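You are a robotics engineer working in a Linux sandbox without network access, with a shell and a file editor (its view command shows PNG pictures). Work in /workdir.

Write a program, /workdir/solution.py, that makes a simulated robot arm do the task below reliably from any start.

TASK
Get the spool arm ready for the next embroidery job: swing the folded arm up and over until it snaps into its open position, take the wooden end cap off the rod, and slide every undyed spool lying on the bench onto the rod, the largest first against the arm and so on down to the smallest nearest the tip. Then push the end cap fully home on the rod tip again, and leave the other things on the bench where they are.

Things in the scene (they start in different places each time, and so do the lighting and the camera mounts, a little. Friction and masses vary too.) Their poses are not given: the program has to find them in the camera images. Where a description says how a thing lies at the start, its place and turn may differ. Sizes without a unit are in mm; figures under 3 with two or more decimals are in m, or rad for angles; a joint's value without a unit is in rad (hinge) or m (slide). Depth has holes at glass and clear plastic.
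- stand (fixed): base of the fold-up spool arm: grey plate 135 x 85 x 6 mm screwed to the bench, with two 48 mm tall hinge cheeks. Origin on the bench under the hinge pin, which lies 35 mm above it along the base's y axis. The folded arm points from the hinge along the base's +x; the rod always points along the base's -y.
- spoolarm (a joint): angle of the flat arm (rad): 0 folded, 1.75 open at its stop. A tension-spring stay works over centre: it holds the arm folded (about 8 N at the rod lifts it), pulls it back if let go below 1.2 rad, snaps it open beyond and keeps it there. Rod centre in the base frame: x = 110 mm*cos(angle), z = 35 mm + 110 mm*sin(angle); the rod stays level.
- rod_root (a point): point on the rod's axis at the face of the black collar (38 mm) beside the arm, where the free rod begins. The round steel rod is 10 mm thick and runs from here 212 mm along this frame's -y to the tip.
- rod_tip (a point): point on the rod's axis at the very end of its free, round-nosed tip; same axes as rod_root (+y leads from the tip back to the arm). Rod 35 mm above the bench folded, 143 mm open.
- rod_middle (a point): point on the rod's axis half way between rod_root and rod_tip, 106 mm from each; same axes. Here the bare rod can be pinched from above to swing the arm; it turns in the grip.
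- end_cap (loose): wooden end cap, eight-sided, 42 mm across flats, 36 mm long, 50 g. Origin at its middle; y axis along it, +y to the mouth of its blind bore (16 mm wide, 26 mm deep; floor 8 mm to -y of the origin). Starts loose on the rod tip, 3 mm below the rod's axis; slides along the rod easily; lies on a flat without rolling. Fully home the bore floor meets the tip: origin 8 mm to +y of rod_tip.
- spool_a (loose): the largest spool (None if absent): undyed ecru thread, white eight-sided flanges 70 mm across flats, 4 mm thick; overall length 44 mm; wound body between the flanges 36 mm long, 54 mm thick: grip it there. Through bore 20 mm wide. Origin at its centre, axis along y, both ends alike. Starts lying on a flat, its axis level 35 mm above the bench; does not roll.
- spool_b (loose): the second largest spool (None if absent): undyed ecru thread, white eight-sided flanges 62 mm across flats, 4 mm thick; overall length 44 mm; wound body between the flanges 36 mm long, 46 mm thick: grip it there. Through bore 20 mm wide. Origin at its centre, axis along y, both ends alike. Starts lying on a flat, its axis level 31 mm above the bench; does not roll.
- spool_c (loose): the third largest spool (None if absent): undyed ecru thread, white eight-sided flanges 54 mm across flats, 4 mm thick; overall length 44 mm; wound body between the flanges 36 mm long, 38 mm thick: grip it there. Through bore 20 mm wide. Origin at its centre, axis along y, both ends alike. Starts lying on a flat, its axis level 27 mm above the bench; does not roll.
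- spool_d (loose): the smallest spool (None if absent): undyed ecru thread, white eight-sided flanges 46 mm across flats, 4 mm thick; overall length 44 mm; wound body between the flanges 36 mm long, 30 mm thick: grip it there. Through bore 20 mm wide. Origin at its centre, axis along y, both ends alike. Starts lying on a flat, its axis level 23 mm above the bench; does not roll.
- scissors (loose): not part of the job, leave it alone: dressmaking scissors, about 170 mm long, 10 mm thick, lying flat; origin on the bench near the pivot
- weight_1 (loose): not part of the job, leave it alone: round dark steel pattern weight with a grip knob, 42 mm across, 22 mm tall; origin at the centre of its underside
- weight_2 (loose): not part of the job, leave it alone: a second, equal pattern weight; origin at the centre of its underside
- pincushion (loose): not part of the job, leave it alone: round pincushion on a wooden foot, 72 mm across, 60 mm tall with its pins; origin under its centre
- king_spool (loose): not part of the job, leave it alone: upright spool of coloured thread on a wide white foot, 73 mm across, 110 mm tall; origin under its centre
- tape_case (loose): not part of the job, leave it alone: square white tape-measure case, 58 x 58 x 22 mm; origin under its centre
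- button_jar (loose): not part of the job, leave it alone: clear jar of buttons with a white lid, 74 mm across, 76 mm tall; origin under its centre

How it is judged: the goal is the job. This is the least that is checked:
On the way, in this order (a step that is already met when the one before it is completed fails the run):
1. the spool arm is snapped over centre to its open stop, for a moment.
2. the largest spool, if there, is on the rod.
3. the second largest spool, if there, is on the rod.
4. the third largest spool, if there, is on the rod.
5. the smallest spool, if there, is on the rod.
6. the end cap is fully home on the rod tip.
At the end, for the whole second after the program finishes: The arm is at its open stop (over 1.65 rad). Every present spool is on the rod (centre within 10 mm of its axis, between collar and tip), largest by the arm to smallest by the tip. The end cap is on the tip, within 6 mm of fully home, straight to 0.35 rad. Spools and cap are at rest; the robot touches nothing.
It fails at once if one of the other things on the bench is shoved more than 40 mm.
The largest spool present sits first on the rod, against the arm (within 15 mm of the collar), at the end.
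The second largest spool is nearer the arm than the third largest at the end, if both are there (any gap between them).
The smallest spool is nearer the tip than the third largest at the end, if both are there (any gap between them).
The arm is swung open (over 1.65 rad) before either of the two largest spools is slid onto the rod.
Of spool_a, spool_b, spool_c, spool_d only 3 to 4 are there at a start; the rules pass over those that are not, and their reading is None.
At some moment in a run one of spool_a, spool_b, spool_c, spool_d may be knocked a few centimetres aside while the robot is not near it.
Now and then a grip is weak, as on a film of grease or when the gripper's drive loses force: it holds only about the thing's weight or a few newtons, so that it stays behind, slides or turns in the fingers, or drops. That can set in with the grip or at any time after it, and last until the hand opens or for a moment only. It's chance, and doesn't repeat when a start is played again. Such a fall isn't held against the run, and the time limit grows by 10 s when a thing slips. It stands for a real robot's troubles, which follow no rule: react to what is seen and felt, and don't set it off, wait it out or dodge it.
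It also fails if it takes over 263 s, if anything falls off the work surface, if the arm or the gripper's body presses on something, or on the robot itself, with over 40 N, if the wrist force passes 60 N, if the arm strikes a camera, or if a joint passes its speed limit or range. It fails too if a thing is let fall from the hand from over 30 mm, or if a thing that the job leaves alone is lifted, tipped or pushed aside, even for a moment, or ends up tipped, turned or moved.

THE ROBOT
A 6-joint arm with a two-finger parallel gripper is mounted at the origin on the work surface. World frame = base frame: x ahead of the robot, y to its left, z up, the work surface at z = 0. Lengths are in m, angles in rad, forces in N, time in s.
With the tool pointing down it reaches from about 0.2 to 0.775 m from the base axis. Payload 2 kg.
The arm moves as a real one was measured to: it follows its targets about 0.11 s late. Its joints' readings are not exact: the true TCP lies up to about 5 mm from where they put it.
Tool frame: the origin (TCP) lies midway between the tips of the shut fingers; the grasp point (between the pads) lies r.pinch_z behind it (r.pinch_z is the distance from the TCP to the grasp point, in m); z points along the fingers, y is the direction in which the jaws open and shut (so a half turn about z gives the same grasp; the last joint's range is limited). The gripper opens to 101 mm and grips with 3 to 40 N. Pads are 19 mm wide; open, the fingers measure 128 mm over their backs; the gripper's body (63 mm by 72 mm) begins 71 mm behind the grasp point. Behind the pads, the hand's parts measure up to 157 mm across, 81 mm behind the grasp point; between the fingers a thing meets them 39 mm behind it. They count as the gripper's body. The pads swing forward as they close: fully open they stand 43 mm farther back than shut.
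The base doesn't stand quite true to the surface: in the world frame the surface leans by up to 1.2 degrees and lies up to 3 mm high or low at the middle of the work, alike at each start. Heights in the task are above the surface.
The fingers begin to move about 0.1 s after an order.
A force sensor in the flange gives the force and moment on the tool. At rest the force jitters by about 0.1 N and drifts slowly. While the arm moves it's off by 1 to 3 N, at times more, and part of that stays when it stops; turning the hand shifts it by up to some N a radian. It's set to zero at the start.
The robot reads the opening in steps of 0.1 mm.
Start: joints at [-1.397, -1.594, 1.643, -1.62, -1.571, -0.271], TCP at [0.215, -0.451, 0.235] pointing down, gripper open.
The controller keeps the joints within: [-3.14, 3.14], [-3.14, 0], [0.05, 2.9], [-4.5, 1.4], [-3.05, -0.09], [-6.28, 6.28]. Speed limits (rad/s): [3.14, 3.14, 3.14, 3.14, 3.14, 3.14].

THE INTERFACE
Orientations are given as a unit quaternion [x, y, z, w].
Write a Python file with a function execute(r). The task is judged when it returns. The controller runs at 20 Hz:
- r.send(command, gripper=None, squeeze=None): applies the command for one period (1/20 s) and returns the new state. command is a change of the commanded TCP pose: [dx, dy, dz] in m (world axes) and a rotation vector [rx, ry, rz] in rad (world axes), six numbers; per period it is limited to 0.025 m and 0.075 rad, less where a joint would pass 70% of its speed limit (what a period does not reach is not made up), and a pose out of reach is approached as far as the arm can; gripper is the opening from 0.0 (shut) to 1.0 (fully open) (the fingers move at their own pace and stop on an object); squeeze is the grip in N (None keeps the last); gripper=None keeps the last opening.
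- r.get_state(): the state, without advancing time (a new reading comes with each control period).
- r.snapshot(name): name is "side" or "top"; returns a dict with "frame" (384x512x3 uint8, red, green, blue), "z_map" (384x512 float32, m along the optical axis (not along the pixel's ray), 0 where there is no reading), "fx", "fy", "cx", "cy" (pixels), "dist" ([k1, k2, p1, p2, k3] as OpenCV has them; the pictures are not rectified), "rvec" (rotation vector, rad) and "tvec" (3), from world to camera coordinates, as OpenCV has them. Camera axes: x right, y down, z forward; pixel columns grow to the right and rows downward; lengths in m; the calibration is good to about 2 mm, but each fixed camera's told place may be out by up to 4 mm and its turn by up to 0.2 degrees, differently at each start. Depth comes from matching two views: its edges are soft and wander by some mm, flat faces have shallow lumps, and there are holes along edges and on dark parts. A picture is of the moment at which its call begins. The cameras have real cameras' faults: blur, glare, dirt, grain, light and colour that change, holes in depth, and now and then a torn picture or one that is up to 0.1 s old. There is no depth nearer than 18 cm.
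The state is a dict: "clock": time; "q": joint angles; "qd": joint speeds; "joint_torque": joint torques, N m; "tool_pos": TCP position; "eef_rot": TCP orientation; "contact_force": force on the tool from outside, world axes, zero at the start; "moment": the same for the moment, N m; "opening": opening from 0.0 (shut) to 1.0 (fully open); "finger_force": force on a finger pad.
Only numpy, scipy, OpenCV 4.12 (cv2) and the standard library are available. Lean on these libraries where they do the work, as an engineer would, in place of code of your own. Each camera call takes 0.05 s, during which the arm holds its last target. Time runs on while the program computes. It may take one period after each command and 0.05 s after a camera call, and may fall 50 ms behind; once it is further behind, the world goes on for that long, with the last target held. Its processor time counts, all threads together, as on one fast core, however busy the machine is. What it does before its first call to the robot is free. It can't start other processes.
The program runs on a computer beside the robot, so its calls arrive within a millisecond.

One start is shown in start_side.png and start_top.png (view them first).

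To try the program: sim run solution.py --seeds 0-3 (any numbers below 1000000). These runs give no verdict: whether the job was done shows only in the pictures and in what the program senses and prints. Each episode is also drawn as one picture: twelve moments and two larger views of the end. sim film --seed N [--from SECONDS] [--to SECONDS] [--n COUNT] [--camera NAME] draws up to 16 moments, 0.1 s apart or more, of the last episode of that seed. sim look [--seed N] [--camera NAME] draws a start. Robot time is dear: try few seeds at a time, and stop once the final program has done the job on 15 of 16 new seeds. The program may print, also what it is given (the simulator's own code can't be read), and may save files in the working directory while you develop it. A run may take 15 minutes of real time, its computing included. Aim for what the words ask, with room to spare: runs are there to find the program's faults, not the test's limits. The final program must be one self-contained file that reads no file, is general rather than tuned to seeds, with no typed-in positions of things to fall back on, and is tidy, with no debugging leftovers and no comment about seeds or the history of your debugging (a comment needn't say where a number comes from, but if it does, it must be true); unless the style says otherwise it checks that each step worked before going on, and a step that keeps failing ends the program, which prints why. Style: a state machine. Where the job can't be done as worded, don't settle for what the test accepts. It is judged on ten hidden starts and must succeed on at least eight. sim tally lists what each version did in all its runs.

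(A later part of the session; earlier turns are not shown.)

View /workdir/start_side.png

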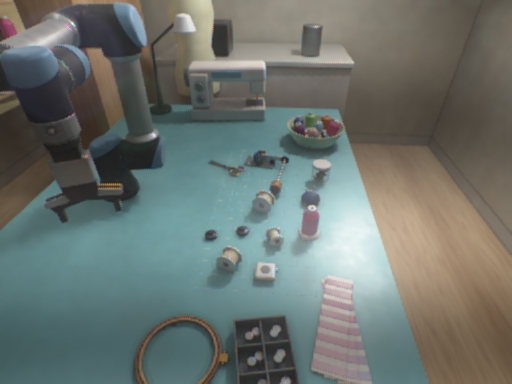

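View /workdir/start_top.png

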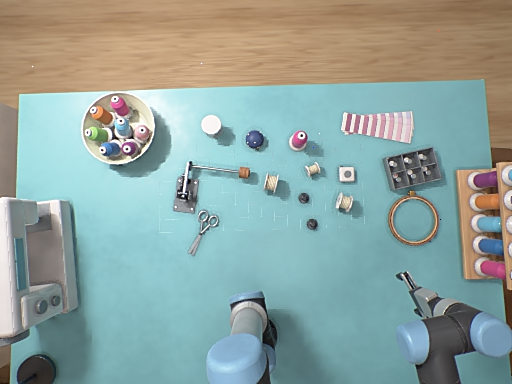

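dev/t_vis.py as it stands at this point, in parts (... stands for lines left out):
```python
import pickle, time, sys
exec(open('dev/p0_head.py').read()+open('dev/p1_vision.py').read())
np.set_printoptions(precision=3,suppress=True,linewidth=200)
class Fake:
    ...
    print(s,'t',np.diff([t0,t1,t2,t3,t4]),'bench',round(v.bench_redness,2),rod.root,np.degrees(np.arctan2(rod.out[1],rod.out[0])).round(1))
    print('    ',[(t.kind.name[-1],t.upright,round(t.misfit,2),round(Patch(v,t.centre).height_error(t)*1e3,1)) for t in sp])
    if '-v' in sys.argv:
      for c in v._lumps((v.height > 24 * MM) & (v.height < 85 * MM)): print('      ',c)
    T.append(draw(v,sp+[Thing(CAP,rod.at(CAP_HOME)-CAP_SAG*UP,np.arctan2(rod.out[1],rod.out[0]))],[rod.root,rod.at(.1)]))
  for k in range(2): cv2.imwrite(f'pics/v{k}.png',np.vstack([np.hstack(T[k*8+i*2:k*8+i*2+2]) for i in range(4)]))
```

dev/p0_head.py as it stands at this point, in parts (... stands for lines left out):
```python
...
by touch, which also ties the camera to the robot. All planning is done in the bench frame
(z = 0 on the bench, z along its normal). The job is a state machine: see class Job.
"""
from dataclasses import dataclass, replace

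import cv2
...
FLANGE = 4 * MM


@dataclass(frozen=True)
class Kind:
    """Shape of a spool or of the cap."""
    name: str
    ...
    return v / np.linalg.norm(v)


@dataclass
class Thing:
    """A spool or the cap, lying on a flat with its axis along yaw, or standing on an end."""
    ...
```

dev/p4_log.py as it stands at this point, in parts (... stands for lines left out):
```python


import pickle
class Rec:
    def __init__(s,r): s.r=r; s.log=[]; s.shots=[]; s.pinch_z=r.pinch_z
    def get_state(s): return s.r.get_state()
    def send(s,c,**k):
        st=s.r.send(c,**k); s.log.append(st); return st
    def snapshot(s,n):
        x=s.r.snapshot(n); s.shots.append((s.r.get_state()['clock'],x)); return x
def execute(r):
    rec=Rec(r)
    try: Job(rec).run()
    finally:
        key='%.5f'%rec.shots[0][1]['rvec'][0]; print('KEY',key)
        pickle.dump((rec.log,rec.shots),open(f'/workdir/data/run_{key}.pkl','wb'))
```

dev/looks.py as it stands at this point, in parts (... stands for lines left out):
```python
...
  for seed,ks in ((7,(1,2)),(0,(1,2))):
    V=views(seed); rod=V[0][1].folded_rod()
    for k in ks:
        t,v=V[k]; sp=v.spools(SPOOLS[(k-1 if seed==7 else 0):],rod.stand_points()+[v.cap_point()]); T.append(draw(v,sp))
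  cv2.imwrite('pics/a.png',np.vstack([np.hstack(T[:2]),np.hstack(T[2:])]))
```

```bash
cd /workdir; python3 - <<'E'
def sub(s,a,b):
    assert s.count(a)==1,(s.count(a),a); return s.replace(a,b)
def between(s,a,b,new):
    i=s.index(a); j=s.index(b,i); return s[:i]+new+s[j:]
# ---- vision
s=open('dev/p1_vision.py').read()
s=between(s,"    radius = np.hypot(points","\n\ndef plane_frame",'''    x, y = points[..., 0], points[..., 1]
    return (np.hypot(x, y) < 0.82) & (x > 0.22) & (y > -0.52) & (y < 0.33)
''')
s=sub(s,'''    """The pixels of a view round one point, against which rendered things are matched."""''',
'''    """The pixels of a view round one point, against which rendered things are matched.

    Pixels that show a neighbouring lump, or something far higher, are left out.
    """''')
s=between(s,"        self.near = np.linalg","    def render",'''        xy = view.points[window][..., :2].reshape(-1, 2)
        distance = np.linalg.norm(xy - point[:2], axis=1)
        taller = cv2.dilate(view.height[window], np.ones((3, 3))).ravel() > point[2] + 35 * MM
        raised = cv2.dilate(view.height[window], np.ones((3, 3))).ravel() > 15 * MM
        self.near = (distance < 50 * MM) & ~taller
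        for lump in view.lumps:
            if np.linalg.norm((lump.point - point)[:2]) > 25 * MM:
                self.near &= ~(raised & (np.linalg.norm(xy - lump.point[:2], axis=1) < distance + 6 * MM))

''')
s=sub(s,'''        taller = cv2.dilate(view.height[window], np.ones((3, 3))).ravel() > point[2] + 35 * MM
        raised = cv2.dilate(view.height[window], np.ones((3, 3))).ravel() > 15 * MM
        self.near = (distance < 50 * MM) & ~taller
''','''        highest = cv2.dilate(view.height[window], np.ones((3, 3))).ravel()
        self.near = (distance < 50 * MM) & (highest < 85 * MM)
''')
s=sub(s,"self.near &= ~(raised & (np.linalg.norm(xy - lump.point[:2], axis=1) < distance + 6 * MM))","self.near &= (highest < 15 * MM) | (np.linalg.norm(xy - lump.point[:2], axis=1) > distance + 6 * MM)")
s=sub(s,"guesses[:2] = [self.refine(t) for t in guesses[:2]]","guesses[:3] = [self.refine(t) for t in guesses[:3]]")
s=between(s,"        self.bench_redness = bench[0]","    def spools",'''        self.bench_redness = bench[0] / bench[1]
        self.lumps = self._find_lumps((self.height > 24 * MM) & (self.height < 85 * MM))

    def _find_lumps(self, mask):
        solid = ndimage.binary_fill_holes(mask & self.reach)     # a standing spool shows its bore
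        radius = cv2.GaussianBlur(cv2.distanceTransform(solid.astype(np.uint8), cv2.DIST_L2, 5), (0, 0), 1.0)
        rows, cols = np.ogrid[-9:10, -9:10]
        lumps = []
        while radius.max() > 1.9:
            row, col = np.unravel_index(np.argmax(radius), radius.shape)
            size = radius[row, col]
            cv2.circle(radius, (int(col), int(row)), int(size) + 6, 0.0, -1)
            window = np.s_[row - 9:row + 10, col - 9:col + 10]
            core, whole = (mask[window] & (np.hypot(rows, cols) <= reach) for reach in (size, size + 2.5))
            if core.any():
                images = self.height, self.redness, self.warmth, self.brightness
                lumps.append(Lump(self.points[window][whole].mean(0), *(np.median(i[window][core]) for i in images)))
        return lumps

''')
s=sub(s,"for lump in self._lumps((self.height > 24 * MM) & (self.height < 85 * MM)):","for lump in self.lumps:")
s=sub(s,"self._lumps(wood)","self._find_lumps(wood)")
s=sub(s,'''    def obstacles(self''','''    def spools_on(self, rod):
        """How many spools the open rod carries, from the length over which it looks thick."""
        offset = self.points[self.height > 0.12] - rod.root
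        beside = np.abs(offset @ rod.side)
        along = offset[(beside > 10 * MM) & (beside < 30 * MM)] @ rod.out
        counts = np.histogram(along, np.arange(0, ROD_LENGTH + 20 * MM, 4 * MM))[0]
        return np.count_nonzero(counts) * 4 * MM / SPOOLS[0].length

    def obstacles(self''')
open('dev/p1_vision.py','w').write(s)

# ---- motion
s=open('dev/p2_motion.py').read()
s=sub(s,"0.26 < np.hypot(wrist[0], wrist[1]) < 0.77","0.26 < np.hypot(wrist[0], wrist[1]) < 0.8")
s=between(s,"def hand_clearance","def fingertip_height",'''def hand_clearance(pose, opening, points, load=None):
    """Distance to the nearest point from the hand, swept back along its axis, and from its load.

    The load is a ball: (centre in the tool frame, radius).
    """
    local = (points - pose.pos) @ pose.rotation.as_matrix()
    local = local[(local[:, 2] < 0.1) & (np.abs(local[:, :2]).max(axis=1) < 0.12)]
    if len(local) == 0:
        return np.inf
    x, y, back = np.abs(local[:, 0]), np.abs(local[:, 1]), -local[:, 2]
    tip = pad_setback(opening)
    parts = ((11 * MM, opening / 2 + 14 * MM, tip),                 # fingers
             (18 * MM, opening / 2 + 28 * MM, tip + 38 * MM),       # links
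             (36 * MM, 38 * MM, 86 * MM),                           # body
             (50 * MM, 50 * MM, 0.2))                               # wrist
    gap = min(np.linalg.norm(np.maximum([x - half_x, y - half_y, front - back], 0), axis=0).min()
              for half_x, half_y, front in parts)
    if load is not None:
        gap = min(gap, np.linalg.norm(local - load[0], axis=1).min() - load[1])
    return gap


''')
s=sub(s,'''        return self.offset, np.hypot(self.thing.kind.across, self.thing.kind.length) / 2
''','''        return self.offset, np.hypot(self.thing.kind.across, self.thing.kind.length) / 2

    @property
    def lead(self):
        """The last stretch of the way in, over which the fingers could come down on the thing."""
        drop = 2 * self.thing.centre[2] + 5 * MM - fingertip_height(self.pose, self.opening)
        return min(drop / -self.pose.approach[2], 60 * MM)

    @property
    def door(self):
        """Where the way in along the hand's axis begins; a leaning hand may be reaching under the rod."""
        leaning = self.pose.pitch or self.pose.roll
        return self.pose.moved(-(self.lead + (90 * MM if leaning else 0.0)) * self.pose.approach)
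''')
s=between(s,"        near = obstacles[np.linalg","    return best",'''        room = hand_clearance(grasp.pose, grasp.opening, obstacles)
        score = min(room, 14 * MM) - grasp.cost
        if room < least_room or score <= best_score:
            continue
        if grasp.pose.pitch or grasp.pose.roll:
            shaft = (grasp.door.moved(rise * UP) for rise in np.arange(0, 0.12, 0.02))
            if any(hand_clearance(pose, grasp.opening, obstacles, grasp.load) < least_room for pose in shaft):
                continue
        best, best_score = grasp, score
''')
s=sub(s,"begin -= 0.3 *","begin -= 0.25 *")
s=sub(s,'''    def move(self, *poses, speed=SPEED):
        """Move through the poses, rounding the corners between them, and settle on the last."""
''','''    def move(self, *poses, speed=None):
        """Move through the poses, rounding the corners between them, and settle on the last."""
        speed = speed or (self.CARRY_SPEED if self.held_width else self.SPEED)
''')
s=sub(s,"    SPEED, TURN_SPEED, ACCELERATION = 0.42, 1.2, 1.5\n    BUMP = 20.0","    SPEED, CARRY_SPEED, TURN_SPEED, ACCELERATION = 0.42, 0.28, 1.2, 1.5\n    BUMP = 20.0     # N")
open('dev/p2_motion.py','w').write(s)
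E
cat > dev/p3_job.py <<'E'
# ---------------------------------------------------------------------------------- the job

class Job:
    """The state machine. Each state is a method that checks its work and returns the next state.

    survey -> feel_bench -> feel_folded_rod -> look, which sees what is left to do:
        open_arm -> feel_open_rod -> take_cap -> put_down -> look
        pick -> thread_spool -> look
        pick -> put_down -> look          (for a thing that cannot be taken properly where it is)
        pick -> fit_cap -> press_cap -> look
    A state that fails leads through `recover` to `look`; one that keeps failing ends the job.
    """
    MAX_FAILURES = 5
    SQUEEZE, ROD_SQUEEZE = 15.0, 25.0       # N
    CREEP = 12 * MM                         # per second, wherever a hard contact may come
    STRADDLE = 42 * MM                      # the opening with which the rod is felt from the side

    def __init__(self, robot):
        self.camera = Camera(robot, "top")
        self.arm = Arm(robot, self.camera.plane)
        self.lookout = self.arm.target      # the arm starts clear of the camera's view
        self.view = None
        self.folded = self.rod = None       # the rod folded, and the rod open
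        self.bench_felt = self.folded_felt = self.is_open = self.rod_felt = False
        self.spools = []                    # those on the bench at the last look, largest first
        self.threaded = []                  # the kinds on the rod
        self.spool_count = 0
        self.cap_along = CAP_HOME           # where the cap is on the rod; None while it is off
        self.mouth_yaw = None               # which way its mouth pointed when it was last in the hand
        self.cap_home = False
        self.grasp = self.after_pick = None

    def run(self):
        state, failures = self.survey, Counter()
        while state is not None:
            try:
                state = state()
            except Failed as failure:
                self.say(f"{state.__name__} failed: {failure}")
                step = state.__name__, len(self.threaded)
                failures[step] += 1
                if failures[step] >= self.MAX_FAILURES:
                    self.say(f"giving up, as {state.__name__} keeps failing")
                    return
                state = self.survey if self.folded is None else self.recover

    def say(self, text):
        print(f"{self.arm.state['clock']:6.1f} s  {text}")

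    # -- planning

    def open_rod_points(self):
        """Points on the open rod, its collar and what it carries."""
        radii = [kind.across / 2 for kind in self.threaded] + [ROD_RADIUS] * 5
        rings = [(along, radii[int(along / SPOOLS[0].length)]) for along in np.arange(0, ROD_LENGTH + MM, 4 * MM)]
        rings += [(along, 20 * MM) for along in (-20 * MM, -10 * MM, 0.0)]
        if self.is_open and self.cap_along is not None:
            rings += [(self.cap_along + along, 25 * MM) for along in (-CAP.length / 2, 0.0, CAP.length / 2)]
        spokes = [np.cos(turn) * self.rod.side + np.sin(turn) * UP for turn in np.arange(8) * np.pi / 4]
        return np.array([self.rod.at(along) + radius * spoke for along, radius in rings for spoke in spokes])

    def obstacles(self, without=None):
        """What the last look showed. The open rod is too thin for depth: its model takes its place."""
        points = self.view.obstacles(without)
        if not self.is_open:
            return points
        to_root, sight = self.rod.root - self.camera.origin, points - self.camera.origin
        at_rod = sight * (to_root[2] / sight[:, 2:]) - to_root
        along = at_rod @ self.rod.out
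        on_rod = (np.abs(at_rod @ self.rod.side) < 14 * MM) & (along > 0) & (along < ROD_LENGTH + 12 * MM)
        return np.vstack([points[~on_rod], self.open_rod_points()])

    def free_spots(self, without=None):
        """Places on the bench within easy reach, each with its distance from the nearest thing.

        Spools count as nearer than they are, since they may have been knocked since the last look.
        """
        grid = np.stack(np.meshgrid(np.arange(0.26, 0.68, 0.01), np.arange(-0.4, 0.3, 0.01), 0.0), -1).reshape(-1, 3)
        grid = grid[(np.linalg.norm(grid, axis=1) > 0.31) & (np.linalg.norm(grid, axis=1) < 0.68)]
        points = np.vstack([self.obstacles(without), self.open_rod_points()])
        room = cKDTree(points[:, :2]).query(grid[:, :2])[0]
        for spool in self.spools:
            if spool is not without:
                room = np.minimum(room, np.linalg.norm((grid - spool.centre)[:, :2], axis=1) - 65 * MM)
        return grid, room

    def spool_under_rod(self):
        """A spool that the open rod would keep the hand from, if there is one."""
        rod = self.open_rod_points()
        return next((spool for spool in self.spools if not best_grasp(threading_grasps(spool), rod, 10 * MM)), None)

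    def find_cap(self, point):
        """The cap on the bench. Its outline hardly shows its axis, so the way it was laid counts too."""
        patch = Patch(self.view, point)
        cap = patch.match_on_bench([CAP], point)[0]
        if self.mouth_yaw is not None:
            as_laid = patch.refine(Thing.on_bench(CAP, point, self.mouth_yaw), fixed_yaw=True)
            self.say(f"DBG cap as laid {as_laid.misfit:.2f} {np.degrees(as_laid.yaw):.0f} free {cap.misfit:.2f} {np.degrees(cap.yaw):.0f} {cap.upright}")
            if as_laid.misfit < cap.misfit + 0.1:
                return as_laid
        return cap

    def plan_pick(self, thing, use=None):
        """Choose a grasp for the state `use` or, failing that, one for moving the thing to a better place."""
        obstacles = self.obstacles(without=thing)
        self.grasp, self.after_pick = use and best_grasp(threading_grasps(thing), obstacles, 5 * MM), use
        if self.grasp is None:
            self.grasp, self.after_pick = best_grasp(shifting_grasps(thing), obstacles, 3 * MM), self.put_down
        if self.grasp is None:
            raise Failed(f"there is no room to take {thing.kind.name}")
        g = self.grasp
        self.say(f"DBG grasp {thing.kind.name} {np.round(np.degrees(g.pose.numbers[3:]))} w {g.width*1e3:.0f} o {g.opening*1e3:.0f} room {hand_clearance(g.pose, g.opening, obstacles)*1e3:.0f} -> {self.after_pick.__name__}")
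        return self.pick

    # -- movements that several states share

    def across_rod(self, point, depth):
        """The upright hand, jaws across the rod, with the given point depth behind the TCP."""
        return Pose(point - depth * UP, jaw_yaw(yaw_of(self.folded.side)))

    def travel(self, goal, opening=None):
        """Go up, across and down to the goal, high enough to clear what is on the way."""
        arm, here = self.arm, self.arm.target
        load = self.grasp.load if arm.held_width else None
        points = self.obstacles(self.grasp.thing if arm.held_width else None)
        width = max(arm.opening, opening or 0.0)
        route = [Pose.of(numbers) for numbers in np.linspace(here.numbers, goal.numbers, 16)]
        height = max(min(here.pos[2], goal.pos[2]), 100 * MM)
        while height < 0.26 and any(hand_clearance(pose.at_height(height), width, points, load) < 22 * MM
                                    for pose in route):
            height += 20 * MM
        if opening is not None:
            arm.set_fingers(opening)
        arm.move(here.at_height(max(height, here.pos[2])), goal.at_height(max(height, goal.pos[2])), goal)

    def along_rod(self, goal, opening):
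        """Bring the fingers round the rod at the goal: along the rod if they straddle it already."""
        arm = self.arm
        away = goal.pos - arm.target.pos
        if np.linalg.norm(away - (away @ self.folded.out) * self.folded.out) > 25 * MM:
            self.travel(goal.moved(35 * MM * UP), opening)
        arm.move(goal, speed=0.12)

    def withdraw(self, distance):
        self.arm.move(self.arm.target.moved(-distance * self.arm.target.approach))

    def rod_offset(self, rod, reach):
        """How far along rod.side the rod really lies: the inside of a finger is brought against it."""
        pos = self.arm.touch("the rod", -rod.side, reach)
        return (pos - rod.root) @ rod.side + self.STRADDLE / 2 - ROD_RADIUS

    def enter(self, attitude, depth):
        """Bring the held thing before the rod's tip and feed it depth onto the rod. True if that worked.

        A rim that meets the round tip is led in by the sideways force. If the tip meets the flat
        face, the thing has most likely sunk in the fingers, so it is first tried higher up.
        """
        arm, out, gap = self.arm, self.rod.out, 8 * MM
        start = attitude.holding(self.rod.at(ROD_LENGTH + self.grasp.thing.kind.length / 2 + gap), self.grasp.offset)
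        self.travel(start.moved(30 * MM * out))
        arm.move(start, speed=0.06)
        lifts = [5 * MM, 10 * MM, -5 * MM]
        for _ in range(8):
            contact = arm.probe(-out, gap + depth + (arm.target.pos - start.pos) @ out, self.CREEP, limit=6.0)
            if contact is None:
                return True
            sideways = square_to(contact.force, out)
            self.say(f"DBG enter contact at {((start.pos - contact.pos) @ out - gap)*1e3:.1f} f {contact.force @ out:.1f} {contact.force @ self.rod.side:.1f} {contact.force[2]:.1f}")
            if np.linalg.norm(sideways) > 0.45 * np.linalg.norm(contact.force):
                arm.move(arm.target.moved(2 * MM * unit(sideways)))
            elif lifts:
                arm.move(arm.target.moved(3 * MM * out))
                arm.move(arm.target.at_height(start.pos[2] + lifts.pop(0)))
            else:
                break
        self.leave_rod()
        return False

    def leave_rod(self):
        """Draw the held thing back along the rod's line until it is well clear of the tip."""
        along = (self.arm.target.pos - self.rod.root) @ self.rod.out
        self.arm.move(self.arm.target.moved((ROD_LENGTH + 60 * MM - along) * self.rod.out), speed=0.05)

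    def push_to_seat(self, seat, overrun):
        """Push the held thing along the rod until it stops; how far short of seat it is then."""
        arm, out = self.arm, self.rod.out

        def to_go():
            return (arm.target.pos + arm.target.rotation.apply(self.grasp.offset) - self.rod.at(seat)) @ out

        for _ in range(4):
            if to_go() > 13 * MM:
                contact = arm.probe(-out, to_go() - 12 * MM, 40 * MM, limit=8.0)
                if contact:
                    self.say(f"DBG slide contact {to_go()*1e3:.1f} {np.round(contact.force,1)}")
                    arm.move(arm.target.moved(1.5 * MM * unit(square_to(contact.force, out))))
        contact = arm.probe(-out, min(to_go(), 13 * MM) + overrun, 10 * MM, limit=7.0, back_off=0.5 * MM)
        self.say(f"DBG seat {to_go()*1e3:.1f} {contact and np.round(contact.force,1)}")
        return to_go()

    def let_go_on_rod(self, sag):
        self.arm.probe(-UP, sag - MM, self.CREEP, limit=4.0, back_off=0.5 * MM)
        self.arm.set_fingers(self.grasp.width + 22 * MM, wait=True)
        self.withdraw(65 * MM)

    # -- states

    def survey(self):
        self.view = View(self.camera)
        folded = self.view.folded_rod()
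        self.spools = self.view.spools(SPOOLS, [self.view.cap_point(), *folded.stand_points()])
        self.spool_count = len(self.spools)
        if self.spool_count < 3:
            raise Failed(f"only {self.spool_count} spools are to be seen")
        self.folded, self.rod = folded, folded.swung(OPEN_ANGLE)
        self.say("found " + ", ".join(spool.kind.name for spool in self.spools))
        return self.feel_bench

    def feel_bench(self):
        """Touch the bench at three free places round the spools, and lay the bench frame through them."""
        spots, room = self.free_spots()
        middle = np.mean([spool.centre for spool in self.spools], axis=0)
        touched, height, margin = [], 0.0, 11 * MM
        for wish in ([-0.13, -0.1, 0], [0.13, -0.03, 0], [-0.06, 0.22, 0]):
            cost = np.linalg.norm(spots - middle - wish, axis=1) + 8 * np.maximum(50 * MM - room, 0)
            for point in touched:
                cost += np.linalg.norm(spots - point, axis=1) < 0.15
            if len(touched) == 2:
                cost += np.abs((spots - touched[0]) @ unit(np.cross(UP, touched[1] - touched[0]))) < 0.12
            self.travel(Pose(spots[np.argmin(cost)] + (height + margin) * UP, np.pi), opening=0.0)
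            touched.append(self.arm.touch("the bench", -UP, 2 * margin + 5 * MM))
            height, margin = touched[-1][2], 6 * MM
        self.say(f"DBG bench {np.round(np.array(touched) * 1e3, 1).tolist()}")
        self.arm.set_bench(np.array(touched))
        self.bench_felt = True
        return self.feel_folded_rod

    def feel_folded_rod(self):
        """Touch the side of the rod at both ends, and the collar; the camera is corrected by the result."""
        arm, seen = self.arm, self.folded
        far, near, depth = 145 * MM, 30 * MM, pad_setback(self.STRADDLE) + 11 * MM
        self.travel(self.across_rod(seen.at(far), depth - 22 * MM), self.STRADDLE)
        if arm.probe(-UP, 22 * MM, 15 * MM):
            raise Failed("a finger came down on the rod")
        far_offset = self.rod_offset(seen, 32 * MM)
        arm.move(self.across_rod(seen.at(near) + (far_offset - 7 * MM) * seen.side, depth), speed=0.15)
        near_point = seen.at(near) + self.rod_offset(seen, 18 * MM) * seen.side
        out = unit(seen.at(far) + far_offset * seen.side - near_point)
        arm.move(self.across_rod(near_point - 6 * MM * out, depth - 4 * MM))
        arm.set_fingers(18 * MM, wait=True)
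        collar = arm.touch("the collar", -out, 30 * MM, 9 * MM)
        felt = Rod(near_point + ((collar - near_point) @ out - PAD_HALF_WIDTH) * out, out)
        shift = felt.at(CAP_HOME) - seen.at(CAP_HOME)
        self.say(f"DBG offsets {far_offset*1e3:.1f} {(near_point-seen.root)@seen.side*1e3:.1f} shift {np.round(shift*1e3,1)}")
        self.camera.shift(shift)
        self.view.points += shift
        self.spools = [replace(spool, centre=spool.centre + shift) for spool in self.spools]
        self.folded, self.rod, self.folded_felt = felt, felt.swung(OPEN_ANGLE), True
        arm.move(self.across_rod(felt.at(50 * MM), depth - 4 * MM))
        self.withdraw(40 * MM)
        return self.look

    def look(self):
        """Look at the bench, check the work so far and decide what comes next."""
        self.travel(self.lookout, opening=50 * MM)
        self.view = View(self.camera)
        if not self.folded_felt:
            return self.feel_folded_rod if self.bench_felt else self.feel_bench
        self.is_open = self.view.stands_at(self.rod.at(-10 * MM))
        rod = self.rod if self.is_open else self.folded
        cap_point = self.view.cap_point()
        cap_is_on = np.linalg.norm(cap_point - rod.at(CAP_HOME + 10 * MM) - 15 * MM * UP) < 25 * MM
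        self.cap_along = max((cap_point - rod.root) @ rod.out, CAP_HOME) if cap_is_on else None
        self.count_spools(cap_point)
        self.say(f"DBG look open {self.is_open} cap {self.cap_along} {np.round(cap_point,3)} on rod {self.view.spools_on(self.rod):.1f} " + str([(t.kind.name[-1], np.round(t.centre[:2]*1e3).tolist(), round(np.degrees(t.yaw)), t.upright, round(t.misfit,2)) for t in self.spools]))
        if not self.is_open:
            if self.threaded:
                raise Failed("the arm is no longer open")
            blocked = self.spool_under_rod()
            return self.open_arm if blocked is None else self.plan_pick(blocked)
        if not self.rod_felt:
            return self.feel_open_rod
        if self.spools:
            return self.take_cap if cap_is_on else self.plan_pick(self.spools[0], self.thread_spool)
        if not cap_is_on:
            return self.plan_pick(self.find_cap(cap_point), self.fit_cap)
        if not self.cap_home:
            return self.press_cap
        self.say("done: the arm is open, the spools are on the rod and the cap is home")
        return None

    def count_spools(self, cap_point):
        """Find the spools that are still on the bench, and make sure that none is lost."""
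        smaller = SPOOLS[SPOOLS.index(self.threaded[-1]) + 1:] if self.threaded else SPOOLS
        self.spools = self.view.spools(smaller or SPOOLS, [cap_point, *self.folded.stand_points()])
        seen = len(self.spools) + len(self.threaded)
        if seen == self.spool_count - 1 and self.after_pick == self.thread_spool:
            kind = self.grasp.thing.kind
            if kind not in self.threaded and self.view.spools_on(self.rod) > len(self.threaded) + 0.5:
                self.say(f"{kind.name} has stayed on the rod")
                self.threaded.append(kind)
                seen += 1
        if seen < self.spool_count or seen > len(SPOOLS):
            raise Failed(f"{seen} spools are accounted for, not {self.spool_count}")
        self.spool_count = seen

    def open_arm(self):
        """Pinch the rod and lead it round its arc, yielding along the arm, until the spring has it."""
        arm, folded = self.arm, self.folded
        start = self.across_rod(folded.at(ROD_LENGTH / 2), pad_setback(2 * ROD_RADIUS) + 19 * MM)
        self.along_rod(start, 30 * MM)
        arm.wait(0.1)
        rest = arm.rest_force()
        arm.grip(7 * MM, 13 * MM, self.ROD_SQUEEZE)
        give = 0.0
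        for share in np.linspace(0, 1, 100):
            angle = (OPEN_ANGLE - 0.08) * share * share * (3 - 2 * share)
            radial = np.cos(angle) * folded.side + np.sin(angle) * UP
            if np.linalg.norm(arm.force - rest) > 35:
                raise Failed("the arm does not swing freely")
            give += np.clip(0.01 * MM * (arm.force - rest) @ radial, -0.3 * MM, 0.3 * MM)
            arm.step(start.moved(folded.swung(angle).root - folded.root + give * radial))
        self.say(f"DBG give {give*1e3:.1f}")
        arm.set_fingers(self.STRADDLE, wait=True)
        self.is_open = True
        return self.feel_open_rod

    def feel_open_rod(self):
        """Touch the open rod near its tip from the side, which presses it to its stop, and from above."""
        arm, rod, along = self.arm, self.rod, 155 * MM
        depth = pad_setback(self.STRADDLE) + 11 * MM
        self.along_rod(self.across_rod(rod.at(along) - 10 * MM * rod.side, depth), self.STRADDLE)
        aside = self.rod_offset(rod, 14 * MM)
        if abs(aside) > 5 * MM:
            raise Failed("the arm is not at its open stop")
        point = rod.at(along) + aside * rod.side
        arm.move(self.across_rod(point + 6 * MM * rod.side, -ROD_RADIUS - 5 * MM))
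        arm.set_fingers(0.0, wait=True)
        above = (arm.touch("the top of the rod", -UP, 12 * MM) - point)[2] - ROD_RADIUS
        self.say(f"DBG open rod aside {aside*1e3:.1f} above {above*1e3:.1f}")
        self.rod, self.rod_felt = Rod(rod.root + aside * rod.side + above * UP, rod.out), True
        self.withdraw(25 * MM)
        self.say("the arm is open")
        return self.look if self.cap_along is None else self.take_cap

    def take_cap(self):
        arm, rod = self.arm, self.rod
        cap = Thing(CAP, rod.at(self.cap_along) - CAP_SAG * UP, yaw_of(-rod.out))
        self.grasp = Grasp(cap, self.across_rod(cap.centre, grip_depth(CAP)), CAP.across, CAP.across + 24 * MM, 0.0)
        self.travel(self.grasp.pose.moved(45 * MM * UP), self.grasp.opening)
        arm.set_fingers(self.grasp.opening, wait=True)
        arm.move(self.grasp.pose, speed=0.08)
        arm.grip(CAP.across - 2.5 * MM, CAP.across + 5 * MM, self.SQUEEZE)
        self.say(f"DBG cap width {arm.opening*1e3:.1f}")
        arm.move(arm.target.moved(CAP_SAG * UP))
        if arm.probe(rod.out, 32 * MM, 30 * MM, limit=12.0):
            raise Failed("the cap sticks on the rod")
        self.leave_rod()
        self.cap_along, self.cap_home = None, False
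        self.say("the cap is off")
        return self.put_down

    def pick(self):
        arm, grasp = self.arm, self.grasp
        approach = grasp.pose.approach
        if grasp.thing.kind == CAP:
            self.mouth_yaw = None
        self.travel(grasp.door, grasp.opening)
        arm.move(grasp.pose.moved(-grasp.lead * approach), speed=0.12)
        if arm.probe(approach, grasp.lead, 15 * MM):
            raise Failed(f"the hand met something on its way to {grasp.thing.kind.name}")
        spare = 7 * MM if self.after_pick == self.put_down else 4 * MM
        arm.grip(grasp.width - 2.5 * MM, grasp.width + spare, self.SQUEEZE)
        self.say(f"DBG grip {arm.opening*1e3:.1f}")
        arm.move(arm.target.moved(6 * MM * UP), grasp.door.moved(6 * MM * UP), speed=0.12)
        return self.after_pick

    def put_down(self):
        """Lay what is held on a free part of the bench; a thing that stood is tipped onto its side."""
        arm, grasp, thing = self.arm, self.grasp, self.grasp.thing
        attitude = replace(grasp.pose, pitch=-grasp.pose.pitch) if thing.upright else grasp.pose
        spots, room = self.free_spots(without=thing)
        obstacles = self.obstacles(without=thing)
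        cost = np.linalg.norm(spots - arm.target.pos, axis=1) + 10 * np.maximum(80 * MM - room, 0)
        for spot in spots[np.argsort(cost)[:900:3]]:
            pose = attitude.holding(spot + thing.kind.across / 2 * UP, grasp.offset)
            if pose.reachable() and all(hand_clearance(pose.moved(rise * UP), grasp.opening, obstacles) > 20 * MM
                                        for rise in (0.0, 0.04, 0.08, 0.12)):
                break
        else:
            raise Failed(f"there is no free place for {thing.kind.name}")
        self.travel(pose.moved(20 * MM * UP))
        arm.wait(0.1)
        contact = arm.probe(-UP, 25 * MM, self.CREEP, back_off=0.5 * MM)
        self.say(f"DBG put down {np.round(pose.pos,3)} {contact and (contact.pos-pose.pos)[2]*1e3}")
        arm.set_fingers(grasp.width + 24 * MM, wait=True)
        if thing.kind == CAP:
            self.mouth_yaw = pose.yaw + np.pi / 2 if thing.upright else thing.yaw
        self.withdraw(60 * MM)
        self.say(f"{thing.kind.name} is laid on the bench")
        return self.look

    def thread_spool(self):
        kind = self.grasp.thing.kind
        if not self.enter(self.across_rod(self.rod.root, 0.0), kind.length / 2):
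            raise Failed(f"{kind.name} does not go onto the rod")
        short = self.push_to_seat((len(self.threaded) + 0.5) * kind.length, 16 * MM)
        if short > 12 * MM:
            raise Failed(f"{kind.name} sticks {short / MM:.0f} mm before its place")
        self.let_go_on_rod(SPOOL_SAG)
        self.threaded.append(kind)
        self.say(f"{kind.name} is on the rod")
        return self.look

    def fit_cap(self):
        """Offer the cap to the rod with the end taken for its mouth and, if that is shut, with the other."""
        yaw = self.grasp.pose.yaw + yaw_of(-self.rod.out) - self.grasp.thing.yaw
        for flip in (0.0, np.pi):
            if self.enter(Pose(self.rod.root, (yaw + flip + np.pi / 2) % (2 * np.pi) - np.pi / 2), 14 * MM):
                break
        else:
            raise Failed("the cap does not go onto the rod")
        short = self.push_to_seat(CAP_HOME, 8 * MM)
        if short > 7 * MM:
            raise Failed(f"the cap sticks {short / MM:.0f} mm before its place")
        self.let_go_on_rod(CAP_SAG)
        self.cap_along = CAP_HOME
        return self.press_cap

    def press_cap(self):
        """Push on the cap's end with the shut fingers: where they stop shows whether it is home."""
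        arm, rod = self.arm, self.rod
        home = rod.at(CAP_HOME + CAP.length / 2 + PAD_HALF_WIDTH)
        self.travel(self.across_rod(home + 26 * MM * rod.out, 10 * MM), opening=0.0)
        contact = arm.probe(-rod.out, 33 * MM, 9 * MM, limit=8.0)
        arm.move(arm.target.moved(15 * MM * rod.out))
        if contact is None:
            raise Failed("the cap is not on the rod")
        short = (contact.pos - home) @ rod.out
        if short > 2 * MM:
            raise Failed(f"the cap stops {short / MM:.1f} mm short of home")
        self.cap_home = True
        self.say(f"the cap is home (felt {short / MM:+.1f} mm from where it should be)")
        return self.look

    def recover(self):
        """Get the hand empty and clear after a failure."""
        arm = self.arm
        if arm.held_width and arm.held_width > 3 * ROD_RADIUS:
            offset = arm.pos - self.rod.root
            if np.linalg.norm(square_to(offset, self.rod.out)) < 40 * MM and offset @ self.rod.out < ROD_LENGTH + 55 * MM:
                self.leave_rod()
            return self.put_down
        arm.set_fingers(max(arm.opening + 8 * MM, 20 * MM), wait=True)
        if arm.pos[2] < 0.19:
            self.withdraw(0.13 if arm.target.pitch or arm.target.roll else 0.05)
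        return self.look


def execute(r):
    Job(r).run()
E
python3 - <<'E'
s=open('/workdir/dev/p0_head.py').read()
s=s.replace("from dataclasses","from collections import Counter\nfrom dataclasses")
s=s.replace('''@dataclass
class Thing''','''def square_to(v, direction):
    """The part of v at right angles to a unit direction."""
    return v - (v @ direction) * direction


@dataclass
class Thing''')
open('/workdir/dev/p0_head.py','w').write(s)
s=open('/workdir/dev/p4_log.py').read()
s=s.replace("x=s.r.snapshot(n); s.shots.append((s.r.get_state()['clock'],x)); return x","x=s.r.snapshot(n); s.shots.append((s.r.get_state()['clock'],x)); return x")
s=s.replace("pickle.dump((rec.log,rec.shots),open(f'/workdir/data/run_{key}.pkl','wb'))","""pickle.dump((rec.log,[]),open(f'/workdir/data/run_{key}.pkl','wb'))
        for i in range(0,len(rec.shots),30): pickle.dump(rec.shots[i:i+30],open(f'/workdir/data/run_{key}.pkl.{i:03d}','wb'))""")
s=s.replace("Job(rec).run()","JOB(rec).run()").replace("import pickle\n","import pickle\nJOB=Job\n")
open('/workdir/dev/p4_log.py','w').write(s)
s=open('/workdir/dev/go.sh').read()
s=s.replace('''print "mv data/run_"$2".pkl data/r"s".pkl"''','''print "rm -f data/r"s".pkl*; for f in data/run_"$2".pkl*; do mv $f data/r"s".pkl${f#*.pkl}; done"''')
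open('/workdir/dev/go.sh','w').write(s)
s=open('/workdir/dev/looks.py').read()
s=s.replace("    class F:","    import glob\n    for f in sorted(glob.glob(f'data/r{seed}.pkl.*')): shots+=pickle.load(open(f,'rb'))\n    class F:")
s=s.replace("T.append(draw(v,sp))","T.append(draw(v,sp)); print([(t.kind.name,t.upright,round(t.misfit,2)) for t in sp])")
open('/workdir/dev/looks.py','w').write(s)
E
sed -i 's/v._lumps((v.height > 24 \* MM) & (v.height < 85 \* MM))/v.lumps/' dev/t_vis.py
export OMP_NUM_THREADS=1 OPENBLAS_NUM_THREADS=1; python3 dev/t_vis.py; python3 dev/looks.py
cat > dev/fault1.py <<'E'

class Faulty(Job):
    """Development only: lets things go at awkward moments."""
    done=set()
    def once(s,k):
        if k in s.done: return False
        s.done.add(k); return True
    def drop_after(s,n):
        arm=s.arm; step=Arm.step; c=[n]
        def st(pose):
            if arm.held_width: c[0]-=1
            if c[0]==0: arm.order={'gripper':(arm.opening+8*MM)/MAX_OPENING}; s.say('FAULT let go'); c[0]=-1
            elif c[0]<0:
                c[0]-=1
                if c[0]<-6: arm.order={'gripper':0.0}; del arm.step
            step(arm,pose)
        arm.step=st
    def spool_under_rod(s): return None
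    def open_arm(s):
        if s.once('arm'): s.drop_after(48)
        return Job.open_arm(s)
    def put_down(s):
        if s.grasp.thing.kind==CAP and s.once('cap'): s.drop_after(8)
        return Job.put_down(s)
    def thread_spool(s):
        if len(s.threaded)==0 and s.once('sp'): s.drop_after(42)
        return Job.thread_spool(s)
JOB=Faulty
E
dev/go.sh 5,2,9 dev/fault1.py
```

```text
0 t [0.036 0.018 0.019 0.19 ] bench 0.72 [0.654 0.19  0.035] -101.5
     [('a', False, 0.19, 2.7), ('b', False, 0.12, 2.1), ('c', False, 0.2, 4.1), ('d', False, 0.13, 2.8)]
1 t [0.023 0.014 0.018 0.192] bench 0.7 [0.664 0.276 0.035] -80.8
     [('a', False, 0.17, 2.5), ('b', False, 0.19, 3.1), ('c', False, 0.15, 3.0), ('d', False, 0.17, 5.1)]
2 t [0.021 0.012 0.015 0.166] bench 0.72 [0.632 0.355 0.035] -100.5
     [('a', False, 0.16, 2.0), ('b', False, 0.18, 3.0), ('c', False, 0.14, 2.4), ('d', False, 0.13, 2.4)]
3 t [0.02  0.012 0.018 0.187] bench 0.73 [0.681 0.217 0.035] -88.3
     [('a', False, 0.15, 2.7), ('b', False, 0.14, 2.6), ('c', False, 0.15, 2.3), ('d', False, 0.14, 3.5)]
4 t [0.021 0.012 0.015 0.142] bench 0.73 [0.576 0.32  0.035] -100.2
     [('a', False, 0.21, 2.7), ('b', False, 0.13, 2.1), ('c', False, 0.19, 3.6)]
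5 t [0.02  0.012 0.016 0.182] bench 0.69 [0.643 0.184 0.035] -95.7
     [('a', False, 0.19, 2.5), ('b', False, 0.15, 3.5), ('c', False, 0.14, 3.0), ('d', False, 0.14, 3.1)]
6 t [0.021 0.012 0.015 0.14 ] bench 0.74 [0.592 0.184 0.035] -94.3
     [('a', False, 0.25, 3.0), ('c', False, 0.17, 3.3), ('d', False, 0.12, 2.7)]
7 t [0.021 0.012 0.016 0.183] bench 0.73 [0.661 0.236 0.035] -96.0
     [('a', False, 0.19, 3.3), ('b', False, 0.17, 4.9), ('c', False, 0.13, 2.8), ('d', False, 0.13, 2.6)]
8 t [0.021 0.012 0.017 0.192] bench 0.74 [0.659 0.288 0.035] -84.8
     [('a', False, 0.2, 2.4), ('b', False, 0.17, 2.3), ('c', False, 0.14, 3.0), ('d', False, 0.13, 2.2)]
9 t [0.02  0.012 0.015 0.185] bench 0.75 [0.637 0.198 0.035] -84.0
     [('a', False, 0.2, 3.2), ('b', False, 0.16, 2.5), ('c', False, 0.17, 2.3), ('d', False, 0.18, 4.5)]
10 t [0.021 0.012 0.015 0.19 ] bench 0.74 [0.661 0.27  0.035] -97.5
     [('a', False, 0.17, 2.5), ('b', False, 0.19, 2.8), ('c', False, 0.13, 2.1), ('d', False, 0.12, 2.4)]
11 t [0.02  0.012 0.015 0.185] bench 0.81 [0.557 0.376 0.035] -100.9
     [('a', False, 0.24, 5.8), ('b', False, 0.19, 2.3), ('c', False, 0.14, 3.3), ('d', False, 0.14, 2.7)]
12 t [0.023 0.011 0.015 0.133] bench 0.74 [0.535 0.398 0.035] -97.1
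     [('a', False, 0.17, 3.9), ('b', False, 0.16, 2.6), ('d', False, 0.14, 3.5)]
13 t [0.02  0.012 0.016 0.187] bench 0.73 [0.647 0.223 0.035] -95.0
     [('a', False, 0.21, 3.4), ('b', False, 0.13, 3.0), ('c', False, 0.15, 2.3), ('d', False, 0.22, 3.0)]
14 t [0.02  0.012 0.016 0.182] bench 0.72 [0.639 0.235 0.035] -81.4
     [('a', False, 0.19, 2.8), ('b', False, 0.13, 2.3), ('c', False, 0.13, 2.9), ('d', False, 0.15, 4.2)]
15 t [0.021 0.013 0.017 0.197] bench 0.72 [0.648 0.245 0.035] -101.2
     [('a', False, 0.15, 2.6), ('b', False, 0.13, 2.4), ('c', False, 0.16, 2.9), ('d', False, 0.12, 2.6)]
[('spool_a', False, 0.19), ('spool_b', False, 0.16), ('spool_c', False, 0.18), ('spool_d', False, 0.13)]
[('spool_b', False, 0.18), ('spool_c', False, 0.19), ('spool_d', False, 0.12)]
[('spool_a', False, 0.2), ('spool_b', False, 0.14), ('spool_c', False, 0.18), ('spool_d', False, 0.13)]
[('spool_a', False, 0.25), ('spool_b', False, 0.13), ('spool_c', False, 0.18), ('spool_d', False, 0.13)]
seed 5: ran (240.92 s, 2.32 s of it while the program computed)
  peaks (forces smoothed over 0.04 s; joint_speed as a share of its limit): {'wrist_N': 20.16, 'joint_speed': 0.69}
  printed:
       0.2 s  found spool_a, spool_b, spool_c, spool_d
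      11.7 s  DBG bench [[440.0, -260.0, -2.6], [670.1, -110.0, -3.1], [560.1, 110.0, -2.9]]
      24.2 s  DBG offsets -2.6 -4.7 shift [-1.6  0.1  0. ]
      28.6 s  DBG look open False cap 0.20423207544235597 [ 0.618 -0.019  0.048] on rod 0.0 [('a', [603.0, -222.0], 78, False, 0.22), ('b', [453.0, -137.0], 112, False, 0.16), ('c', [487.0, 6.0], 88, False, 0.15), ('d', [707.0, 13.0], 78, False, 0.15)]
      35.8 s  FAULT let go
      38.4 s  DBG give 5.5
      43.3 s  DBG open rod aside 0.1 above -0.4
      43.8 s  the arm is open
      46.4 s  DBG cap width 43.8
      49.1 s  the cap is off
      49.5 s  FAULT let go
      49.9 s  put_down failed: it slipped out of the fingers
      53.2 s  DBG look open True cap None [ 0.375 -0.118  0.03 ] on rod 0.0 [('a', [603.0, -222.0], 79, False, 0.21), ('b', [453.0, -137.0], 112, False, 0.16), ('c', [487.0, 8.0], 4, False, 0.34), ('d', [707.0, 13.0], 79, False, 0.14)]
      53.2 s  DBG grasp spool_a [169.   0.   0.] w 54 o 78 room 23 -> thread_spool
      59.3 s  DBG grip 53.7
      62.2 s  FAULT let go
      62.6 s  thread_spool failed: it slipped out of the fingers
      65.8 s  DBG look open True cap None [ 0.375 -0.118  0.03 ] on rod 0.0 [('a', [441.0, -33.0], 58, False, 0.18), ('b', [453.0, -137.0], 113, False, 0.15), ('c', [490.0, 22.0], 83, False, 0.21), ('d', [724.0, -25.0], 76, False, 0.19)]
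      65.8 s  DBG grasp spool_a [148.   0.  20.] w 54 o 78 room 20 -> thread_spool
      74.5 s  DBG grip 57.5
      87.9 s  DBG seat -0.8 [-2.1 -7.7  0.9]
      89.5 s  spool_a is on the rod
      92.3 s  DBG look open True cap None [ 0.375 -0.117  0.03 ] on rod 1.0 [('b', [453.0, -137.0], 112, False, 0.16), ('c', [489.0, 21.0], 84, False, 0.15), ('d', [724.0, -25.0], 76, False, 0.18)]
      92.3 s  DBG grasp spool_b [202.   0.   0.] w 46 o 70 room 20 -> thread_spool
      98.3 s  DBG grip 46.1
     108.8 s  DBG seat -0.1 [-0.6 -8.4  1. ]
     110.4 s  spool_b is on the rod
     113.3 s  DBG look open True cap None [ 0.376 -0.118  0.031] on rod 2.0 [('c', [490.0, 21.0], 82, False, 0.16), ('d', [724.0, -25.0], 75, False, 0.18)]
     113.3 s  DBG grasp spool_c [262. -45.   0.] w 44 o 60 room 19 -> put_down
     122.5 s  DBG grip 43.9
     127.9 s  DBG put down [ 0.554 -0.069  0.021] -0.11419995671425182
     129.1 s  spool_c is laid on the bench
     132.4 s  DBG look open True cap None [ 0.376 -0.118  0.03 ] on rod 2.1 [('c', [559.0, -70.0], 83, False, 0.16), ('d', [724.0, -25.0], 76, False, 0.16)]
     132.4 s  DBG grasp spool_c [173.   0.   0.] w 38 o 62 room 23 -> thread_spool
     138.6 s  DBG grip 37.8
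     148.0 s  DBG seat -0.6 [-0.8 -8.7  0.4]
     149.6 s  spool_c is on the rod
     152.2 s  DBG look open True cap None [ 0.375 -0.117  0.029] on rod 3.1 [('d', [724.0, -25.0], 74, False, 0.18)]
     152.2 s  DBG grasp spool_d [254.   0.   0.] w 44 o 60 room 23 -> put_down
     158.1 s  DBG grip 44.4
     162.4 s  DBG put down [ 0.67  -0.03   0.015] None
     163.5 s  spool_d is laid on the bench
     166.5 s  DBG look open True cap None [ 0.376 -0.117  0.03 ] on rod 3.0 [('d', [670.0, -31.0], 73, False, 0.13)]
     166.5 s  DBG grasp spool_d [163.   0.   0.] w 30 o 54 room 37 -> thread_spool
     172.8 s  DBG grip 29.7
     181.6 s  DBG seat -1.1 [-0.7 -9.5  0.3]
     183.2 s  spool_d is on the rod
     185.7 s  DBG look open True cap None [ 0.376 -0.117  0.03 ] on rod 4.1 []
     185.7 s  DBG grasp end_cap [192. -45.   0.] w 42 o 58 room 37 -> put_down
     192.0 s  DBG grip 41.8
     198.4 s  DBG put down [ 0.381 -0.123  0.01 ] 1.5345832973777882
     199.6 s  end_cap is laid on the bench
     202.3 s  DBG look open True cap None [ 0.379 -0.117  0.036] on rod 4.1 []
     202.3 s  DBG cap as laid 0.10 282 free 0.10 101 False
     202.3 s  DBG grasp end_cap [192.   0.   0.] w 42 o 66 room 71 -> fit_cap
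     207.5 s  DBG grip 41.7
     215.2 s  DBG enter contact at 3.5 f 6.7 -0.7 -0.3
     216.7 s  DBG enter contact at 3.8 f 8.0 -1.3 0.1
     218.1 s  DBG enter contact at 3.7 f 6.6 0.1 0.4
     219.6 s  DBG enter contact at 3.5 f 6.9 0.3 -0.8
     230.3 s  DBG seat -1.2 [-0.8 -8.3 -0.8]
     236.8 s  the cap is home (felt -1.8 mm from where it should be)
     239.2 s  DBG look open True cap 0.204 [ 0.491 -0.008  0.153] on rod 5.0 []
     239.2 s  done: the arm is open, the spools are on the rod and the cap is home
    KEY 2.16041
seed 2: ran (210.89 s, 2.04 s of it while the program computed)
  peaks (forces smoothed over 0.04 s; joint_speed as a share of its limit): {'wrist_N': 20.4, 'joint_speed': 0.64}
  printed:
       0.2 s  found spool_a, spool_b, spool_c, spool_d
      11.2 s  DBG bench [[440.0, -330.0, -1.8], [570.1, -100.0, -2.3], [500.0, 50.0, -1.8]]
      24.5 s  DBG offsets -8.1 -11.0 shift [-7.2 -2.5  0. ]
      29.2 s  DBG look open False cap 0.20510261455018428 [0.587 0.151 0.046] on rod 0.0 [('a', [610.0, -1.0], 80, False, 0.17), ('b', [547.0, -308.0], 89, False, 0.17), ('c', [662.0, -175.0], 75, False, 0.13), ('d', [391.0, -224.0], 86, False, 0.13)]
      36.9 s  FAULT let go
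      39.6 s  DBG give 5.1
      44.5 s  DBG open rod aside 0.1 above -0.7
      45.0 s  the arm is open
      47.6 s  DBG cap width 44.2
      50.3 s  the cap is off
      50.6 s  FAULT let go
      51.0 s  put_down failed: it slipped out of the fingers
      54.6 s  DBG look open True cap None [ 0.482 -0.142  0.035] on rod 0.0 [('a', [610.0, -1.0], 80, False, 0.16), ('b', [547.0, -308.0], 89, False, 0.17), ('c', [662.0, -175.0], 75, False, 0.13), ('d', [363.0, -191.0], 88, False, 0.13)]
      54.6 s  DBG grasp spool_a [170.   0.   0.] w 54 o 78 room 26 -> thread_spool
      61.1 s  DBG grip 53.7
      63.9 s  FAULT let go
      64.3 s  thread_spool failed: it slipped out of the fingers
      67.8 s  DBG look open True cap None [ 0.482 -0.142  0.034] on rod 0.1 [('a', [485.0, 32.0], 40, False, 0.22), ('b', [547.0, -309.0], 89, False, 0.17), ('c', [662.0, -175.0], 75, False, 0.13), ('d', [363.0, -191.0], 88, False, 0.13)]
      67.8 s  DBG grasp spool_a [130.   0.   0.] w 54 o 78 room 27 -> thread_spool
      74.3 s  DBG grip 53.7
      86.7 s  DBG seat -0.2 [-1.2 -8.3  1.8]
      88.2 s  spool_a is on the rod
      91.7 s  DBG look open True cap None [ 0.482 -0.143  0.034] on rod 1.1 [('b', [547.0, -309.0], 89, False, 0.17), ('c', [662.0, -175.0], 75, False, 0.12), ('d', [363.0, -191.0], 86, False, 0.12)]
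      91.7 s  DBG grasp spool_b [179.   0.   0.] w 46 o 70 room 20 -> thread_spool
      97.6 s  DBG grip 45.8
     109.4 s  DBG seat 4.0 [-2.2 -9.6  1.7]
     110.9 s  spool_b is on the rod
     114.3 s  DBG look open True cap None [ 0.482 -0.143  0.035] on rod 2.1 [('c', [662.0, -175.0], 75, False, 0.13), ('d', [363.0, -191.0], 89, False, 0.12)]
     114.3 s  DBG grasp spool_c [165.   0.   0.] w 38 o 62 room 22 -> thread_spool
     120.5 s  DBG grip 37.8
     130.9 s  DBG seat 2.9 [-1.5 -9.2  1.5]
     132.5 s  spool_c is on the rod
     135.8 s  DBG look open True cap None [ 0.481 -0.142  0.035] on rod 3.1 [('d', [363.0, -191.0], 88, False, 0.12)]
     135.8 s  DBG grasp spool_d [178.   0.   0.] w 30 o 54 room 57 -> thread_spool
     141.0 s  DBG grip 29.6
     150.1 s  DBG seat 3.3 [-2.2 -8.2  2.1]
     151.6 s  spool_d is on the rod
     154.6 s  DBG look open True cap None [ 0.482 -0.142  0.035] on rod 4.1 []
     154.6 s  DBG grasp end_cap [202.  45.   0.] w 42 o 58 room 16 -> put_down
     161.3 s  DBG grip 42.7
     167.9 s  DBG put down [ 0.449 -0.067  0.01 ] -0.9690661090791322
     169.1 s  end_cap is laid on the bench
     171.3 s  DBG look open True cap None [ 0.447 -0.077  0.036] on rod 4.1 []
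     171.3 s  DBG cap as laid 0.13 292 free 0.13 112 False
     171.3 s  DBG grasp end_cap [202.   0.   0.] w 42 o 66 room 18 -> fit_cap
     176.7 s  DBG grip 41.7
     185.0 s  DBG enter contact at 7.7 f 6.1 -0.3 1.1
     186.5 s  DBG enter contact at 8.0 f 8.0 -0.3 1.5
     187.9 s  DBG enter contact at 7.9 f 6.3 0.8 1.2
     189.4 s  DBG enter contact at 7.8 f 6.1 -0.5 0.6
     199.8 s  DBG seat 3.5 [-2.5 -9.3  2. ]
     206.3 s  the cap is home (felt -1.5 mm from where it should be)
     209.2 s  DBG look open True cap 0.20407318181894538 [0.46  0.173 0.152] on rod 5.2 []
     209.2 s  done: the arm is open, the spools are on the rod and the cap is home
    KEY 2.19211
seed 9: ran (219.94 s, 2.49 s of it while the program computed)
  peaks (forces smoothed over 0.04 s; joint_speed as a share of its limit): {'wrist_N': 20.32, 'joint_speed': 0.7}
  printed:
       0.2 s  found spool_a, spool_b, spool_c, spool_d
      11.4 s  DBG bench [[370.0, -310.0, -0.1], [640.0, -200.0, -0.6], [440.1, 40.0, -0.0]]
      24.9 s  DBG offsets -9.2 -9.8 shift [-8.9 -1.2  0. ]
      29.4 s  DBG look open False cap 0.20411584793197732 [ 0.646 -0.007  0.045] on rod 0.0 [('a', [611.0, -321.0], 43, False, 0.19), ('b', [518.0, -39.0], 114, False, 0.17), ('c', [394.0, -164.0], 95, False, 0.19), ('d', [473.0, -261.0], 132, False, 0.17)]
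      36.7 s  FAULT let go
      39.4 s  DBG give 5.6
      44.2 s  DBG open rod aside 0.3 above -0.4
      44.7 s  the arm is open
      47.3 s  DBG cap width 43.8
      50.0 s  the cap is off
      50.4 s  FAULT let go
      50.8 s  put_down failed: it slipped out of the fingers
      54.3 s  DBG look open True cap None [ 0.722 -0.276  0.036] on rod 0.0 [('a', [611.0, -321.0], 44, False, 0.2), ('b', [517.0, -41.0], 26, False, 0.31), ('c', [393.0, -163.0], 96, False, 0.13), ('d', [418.0, -216.0], 133, False, 0.31)]
      54.3 s  DBG grasp spool_a [134.   0.   0.] w 54 o 78 room 22 -> thread_spool
      60.4 s  DBG grip 53.7
      63.3 s  FAULT let go
      63.7 s  thread_spool failed: it slipped out of the fingers
      67.0 s  DBG look open True cap None [ 0.722 -0.275  0.036] on rod 0.0 [('a', [526.0, -72.0], 123, False, 0.29), ('b', [394.0, -165.0], 2, False, 0.41), ('c', [515.0, -20.0], 125, False, 0.26), ('d', [418.0, -217.0], 132, False, 0.2)]
      67.0 s  DBG grasp spool_a [213.   0.  20.] w 54 o 78 room 14 -> thread_spool
      75.5 s  DBG grip 57.6
      88.4 s  DBG seat 0.9 [ 0.5 -9.1 -1.1]
      90.0 s  spool_a is on the rod
      92.8 s  DBG look open True cap None [ 0.722 -0.275  0.036] on rod 1.0 [('b', [518.0, -17.0], 127, False, 0.18), ('c', [393.0, -164.0], 95, False, 0.15), ('d', [418.0, -216.0], 132, False, 0.31)]
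      92.8 s  DBG grasp spool_b [127.  45.   0.] w 44 o 60 room 19 -> put_down
     102.9 s  DBG grip 43.9
     108.1 s  DBG put down [0.595 0.027 0.025] -0.03291435141361543
     109.3 s  spool_b is laid on the bench
     113.0 s  DBG look open True cap None [ 0.722 -0.275  0.036] on rod 1.0 [('b', [600.0, 30.0], 127, False, 0.2), ('c', [393.0, -163.0], 96, False, 0.15), ('d', [417.0, -216.0], 133, False, 0.32)]
     113.0 s  DBG grasp spool_b [217.   0.   0.] w 46 o 70 room 16 -> thread_spool
     119.8 s  DBG grip 45.7
     131.0 s  DBG seat -0.1 [-0.3 -9.   0.8]
     132.6 s  spool_b is on the rod
     135.4 s  DBG look open True cap None [ 0.721 -0.275  0.037] on rod 2.2 [('c', [393.0, -163.0], 96, False, 0.12), ('d', [418.0, -216.0], 134, False, 0.38)]
     135.4 s  DBG grasp spool_c [186.   0.   0.] w 38 o 62 room 21 -> thread_spool
     140.9 s  DBG grip 37.8
     150.5 s  DBG seat 0.3 [ 1.2 -8.9 -0. ]
     152.0 s  spool_c is on the rod
     154.6 s  DBG look open True cap None [ 0.722 -0.275  0.036] on rod 3.1 [('d', [418.0, -217.0], 133, False, 0.26)]
     154.6 s  DBG grasp spool_d [223.   0. -10.] w 30 o 54 room 8 -> thread_spool
     161.4 s  DBG grip 30.8
     170.8 s  DBG seat -0.6 [ 0.8 -8.6 -0.2]
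     172.4 s  spool_d is on the rod
     174.9 s  DBG look open True cap None [ 0.722 -0.275  0.036] on rod 4.0 []
     174.9 s  DBG grasp end_cap [202.   0.   0.] w 42 o 66 room 6 -> fit_cap
     180.7 s  pick failed: the fingers closed to 35.8 mm, not 40 to 46 mm
     184.4 s  DBG look open True cap None [ 0.72  -0.276  0.035] on rod 4.0 []
     184.4 s  DBG grasp end_cap [198.   0.   0.] w 42 o 66 room 6 -> fit_cap
     190.2 s  pick failed: the fingers closed to 35.8 mm, not 40 to 46 mm
     193.8 s  DBG look open True cap None [ 0.718 -0.276  0.037] on rod 4.0 []
     193.8 s  DBG grasp end_cap [195.   0.   0.] w 42 o 66 room 6 -> fit_cap
     199.7 s  pick failed: the fingers closed to 35.8 mm, not 40 to 46 mm
     203.3 s  DBG look open True cap None [ 0.716 -0.276  0.037] on rod 4.0 []
     203.3 s  DBG grasp end_cap [195.   0.   0.] w 42 o 66 room 6 -> fit_cap
     209.1 s  pick failed: the fingers closed to 35.8 mm, not 40 to 46 mm
     212.7 s  DBG look open True cap None [ 0.713 -0.276  0.037] on rod 4.0 []
     212.7 s  DBG grasp end_cap [195.   0.   0.] w 42 o 66 room 6 -> fit_cap
     218.5 s  pick failed: the fingers closed to 35.8 mm, not 40 to 46 mm
     218.5 s  giving up, as pick keeps failing
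    KEY 2.13305
seed 2 drawn, picture: /workdir/pics/film_25_2.png
seed 5 drawn, picture: /workdir/pics/film_25_5.png
seed 9 drawn, picture: /workdir/pics/film_25_9.png
3 run
```

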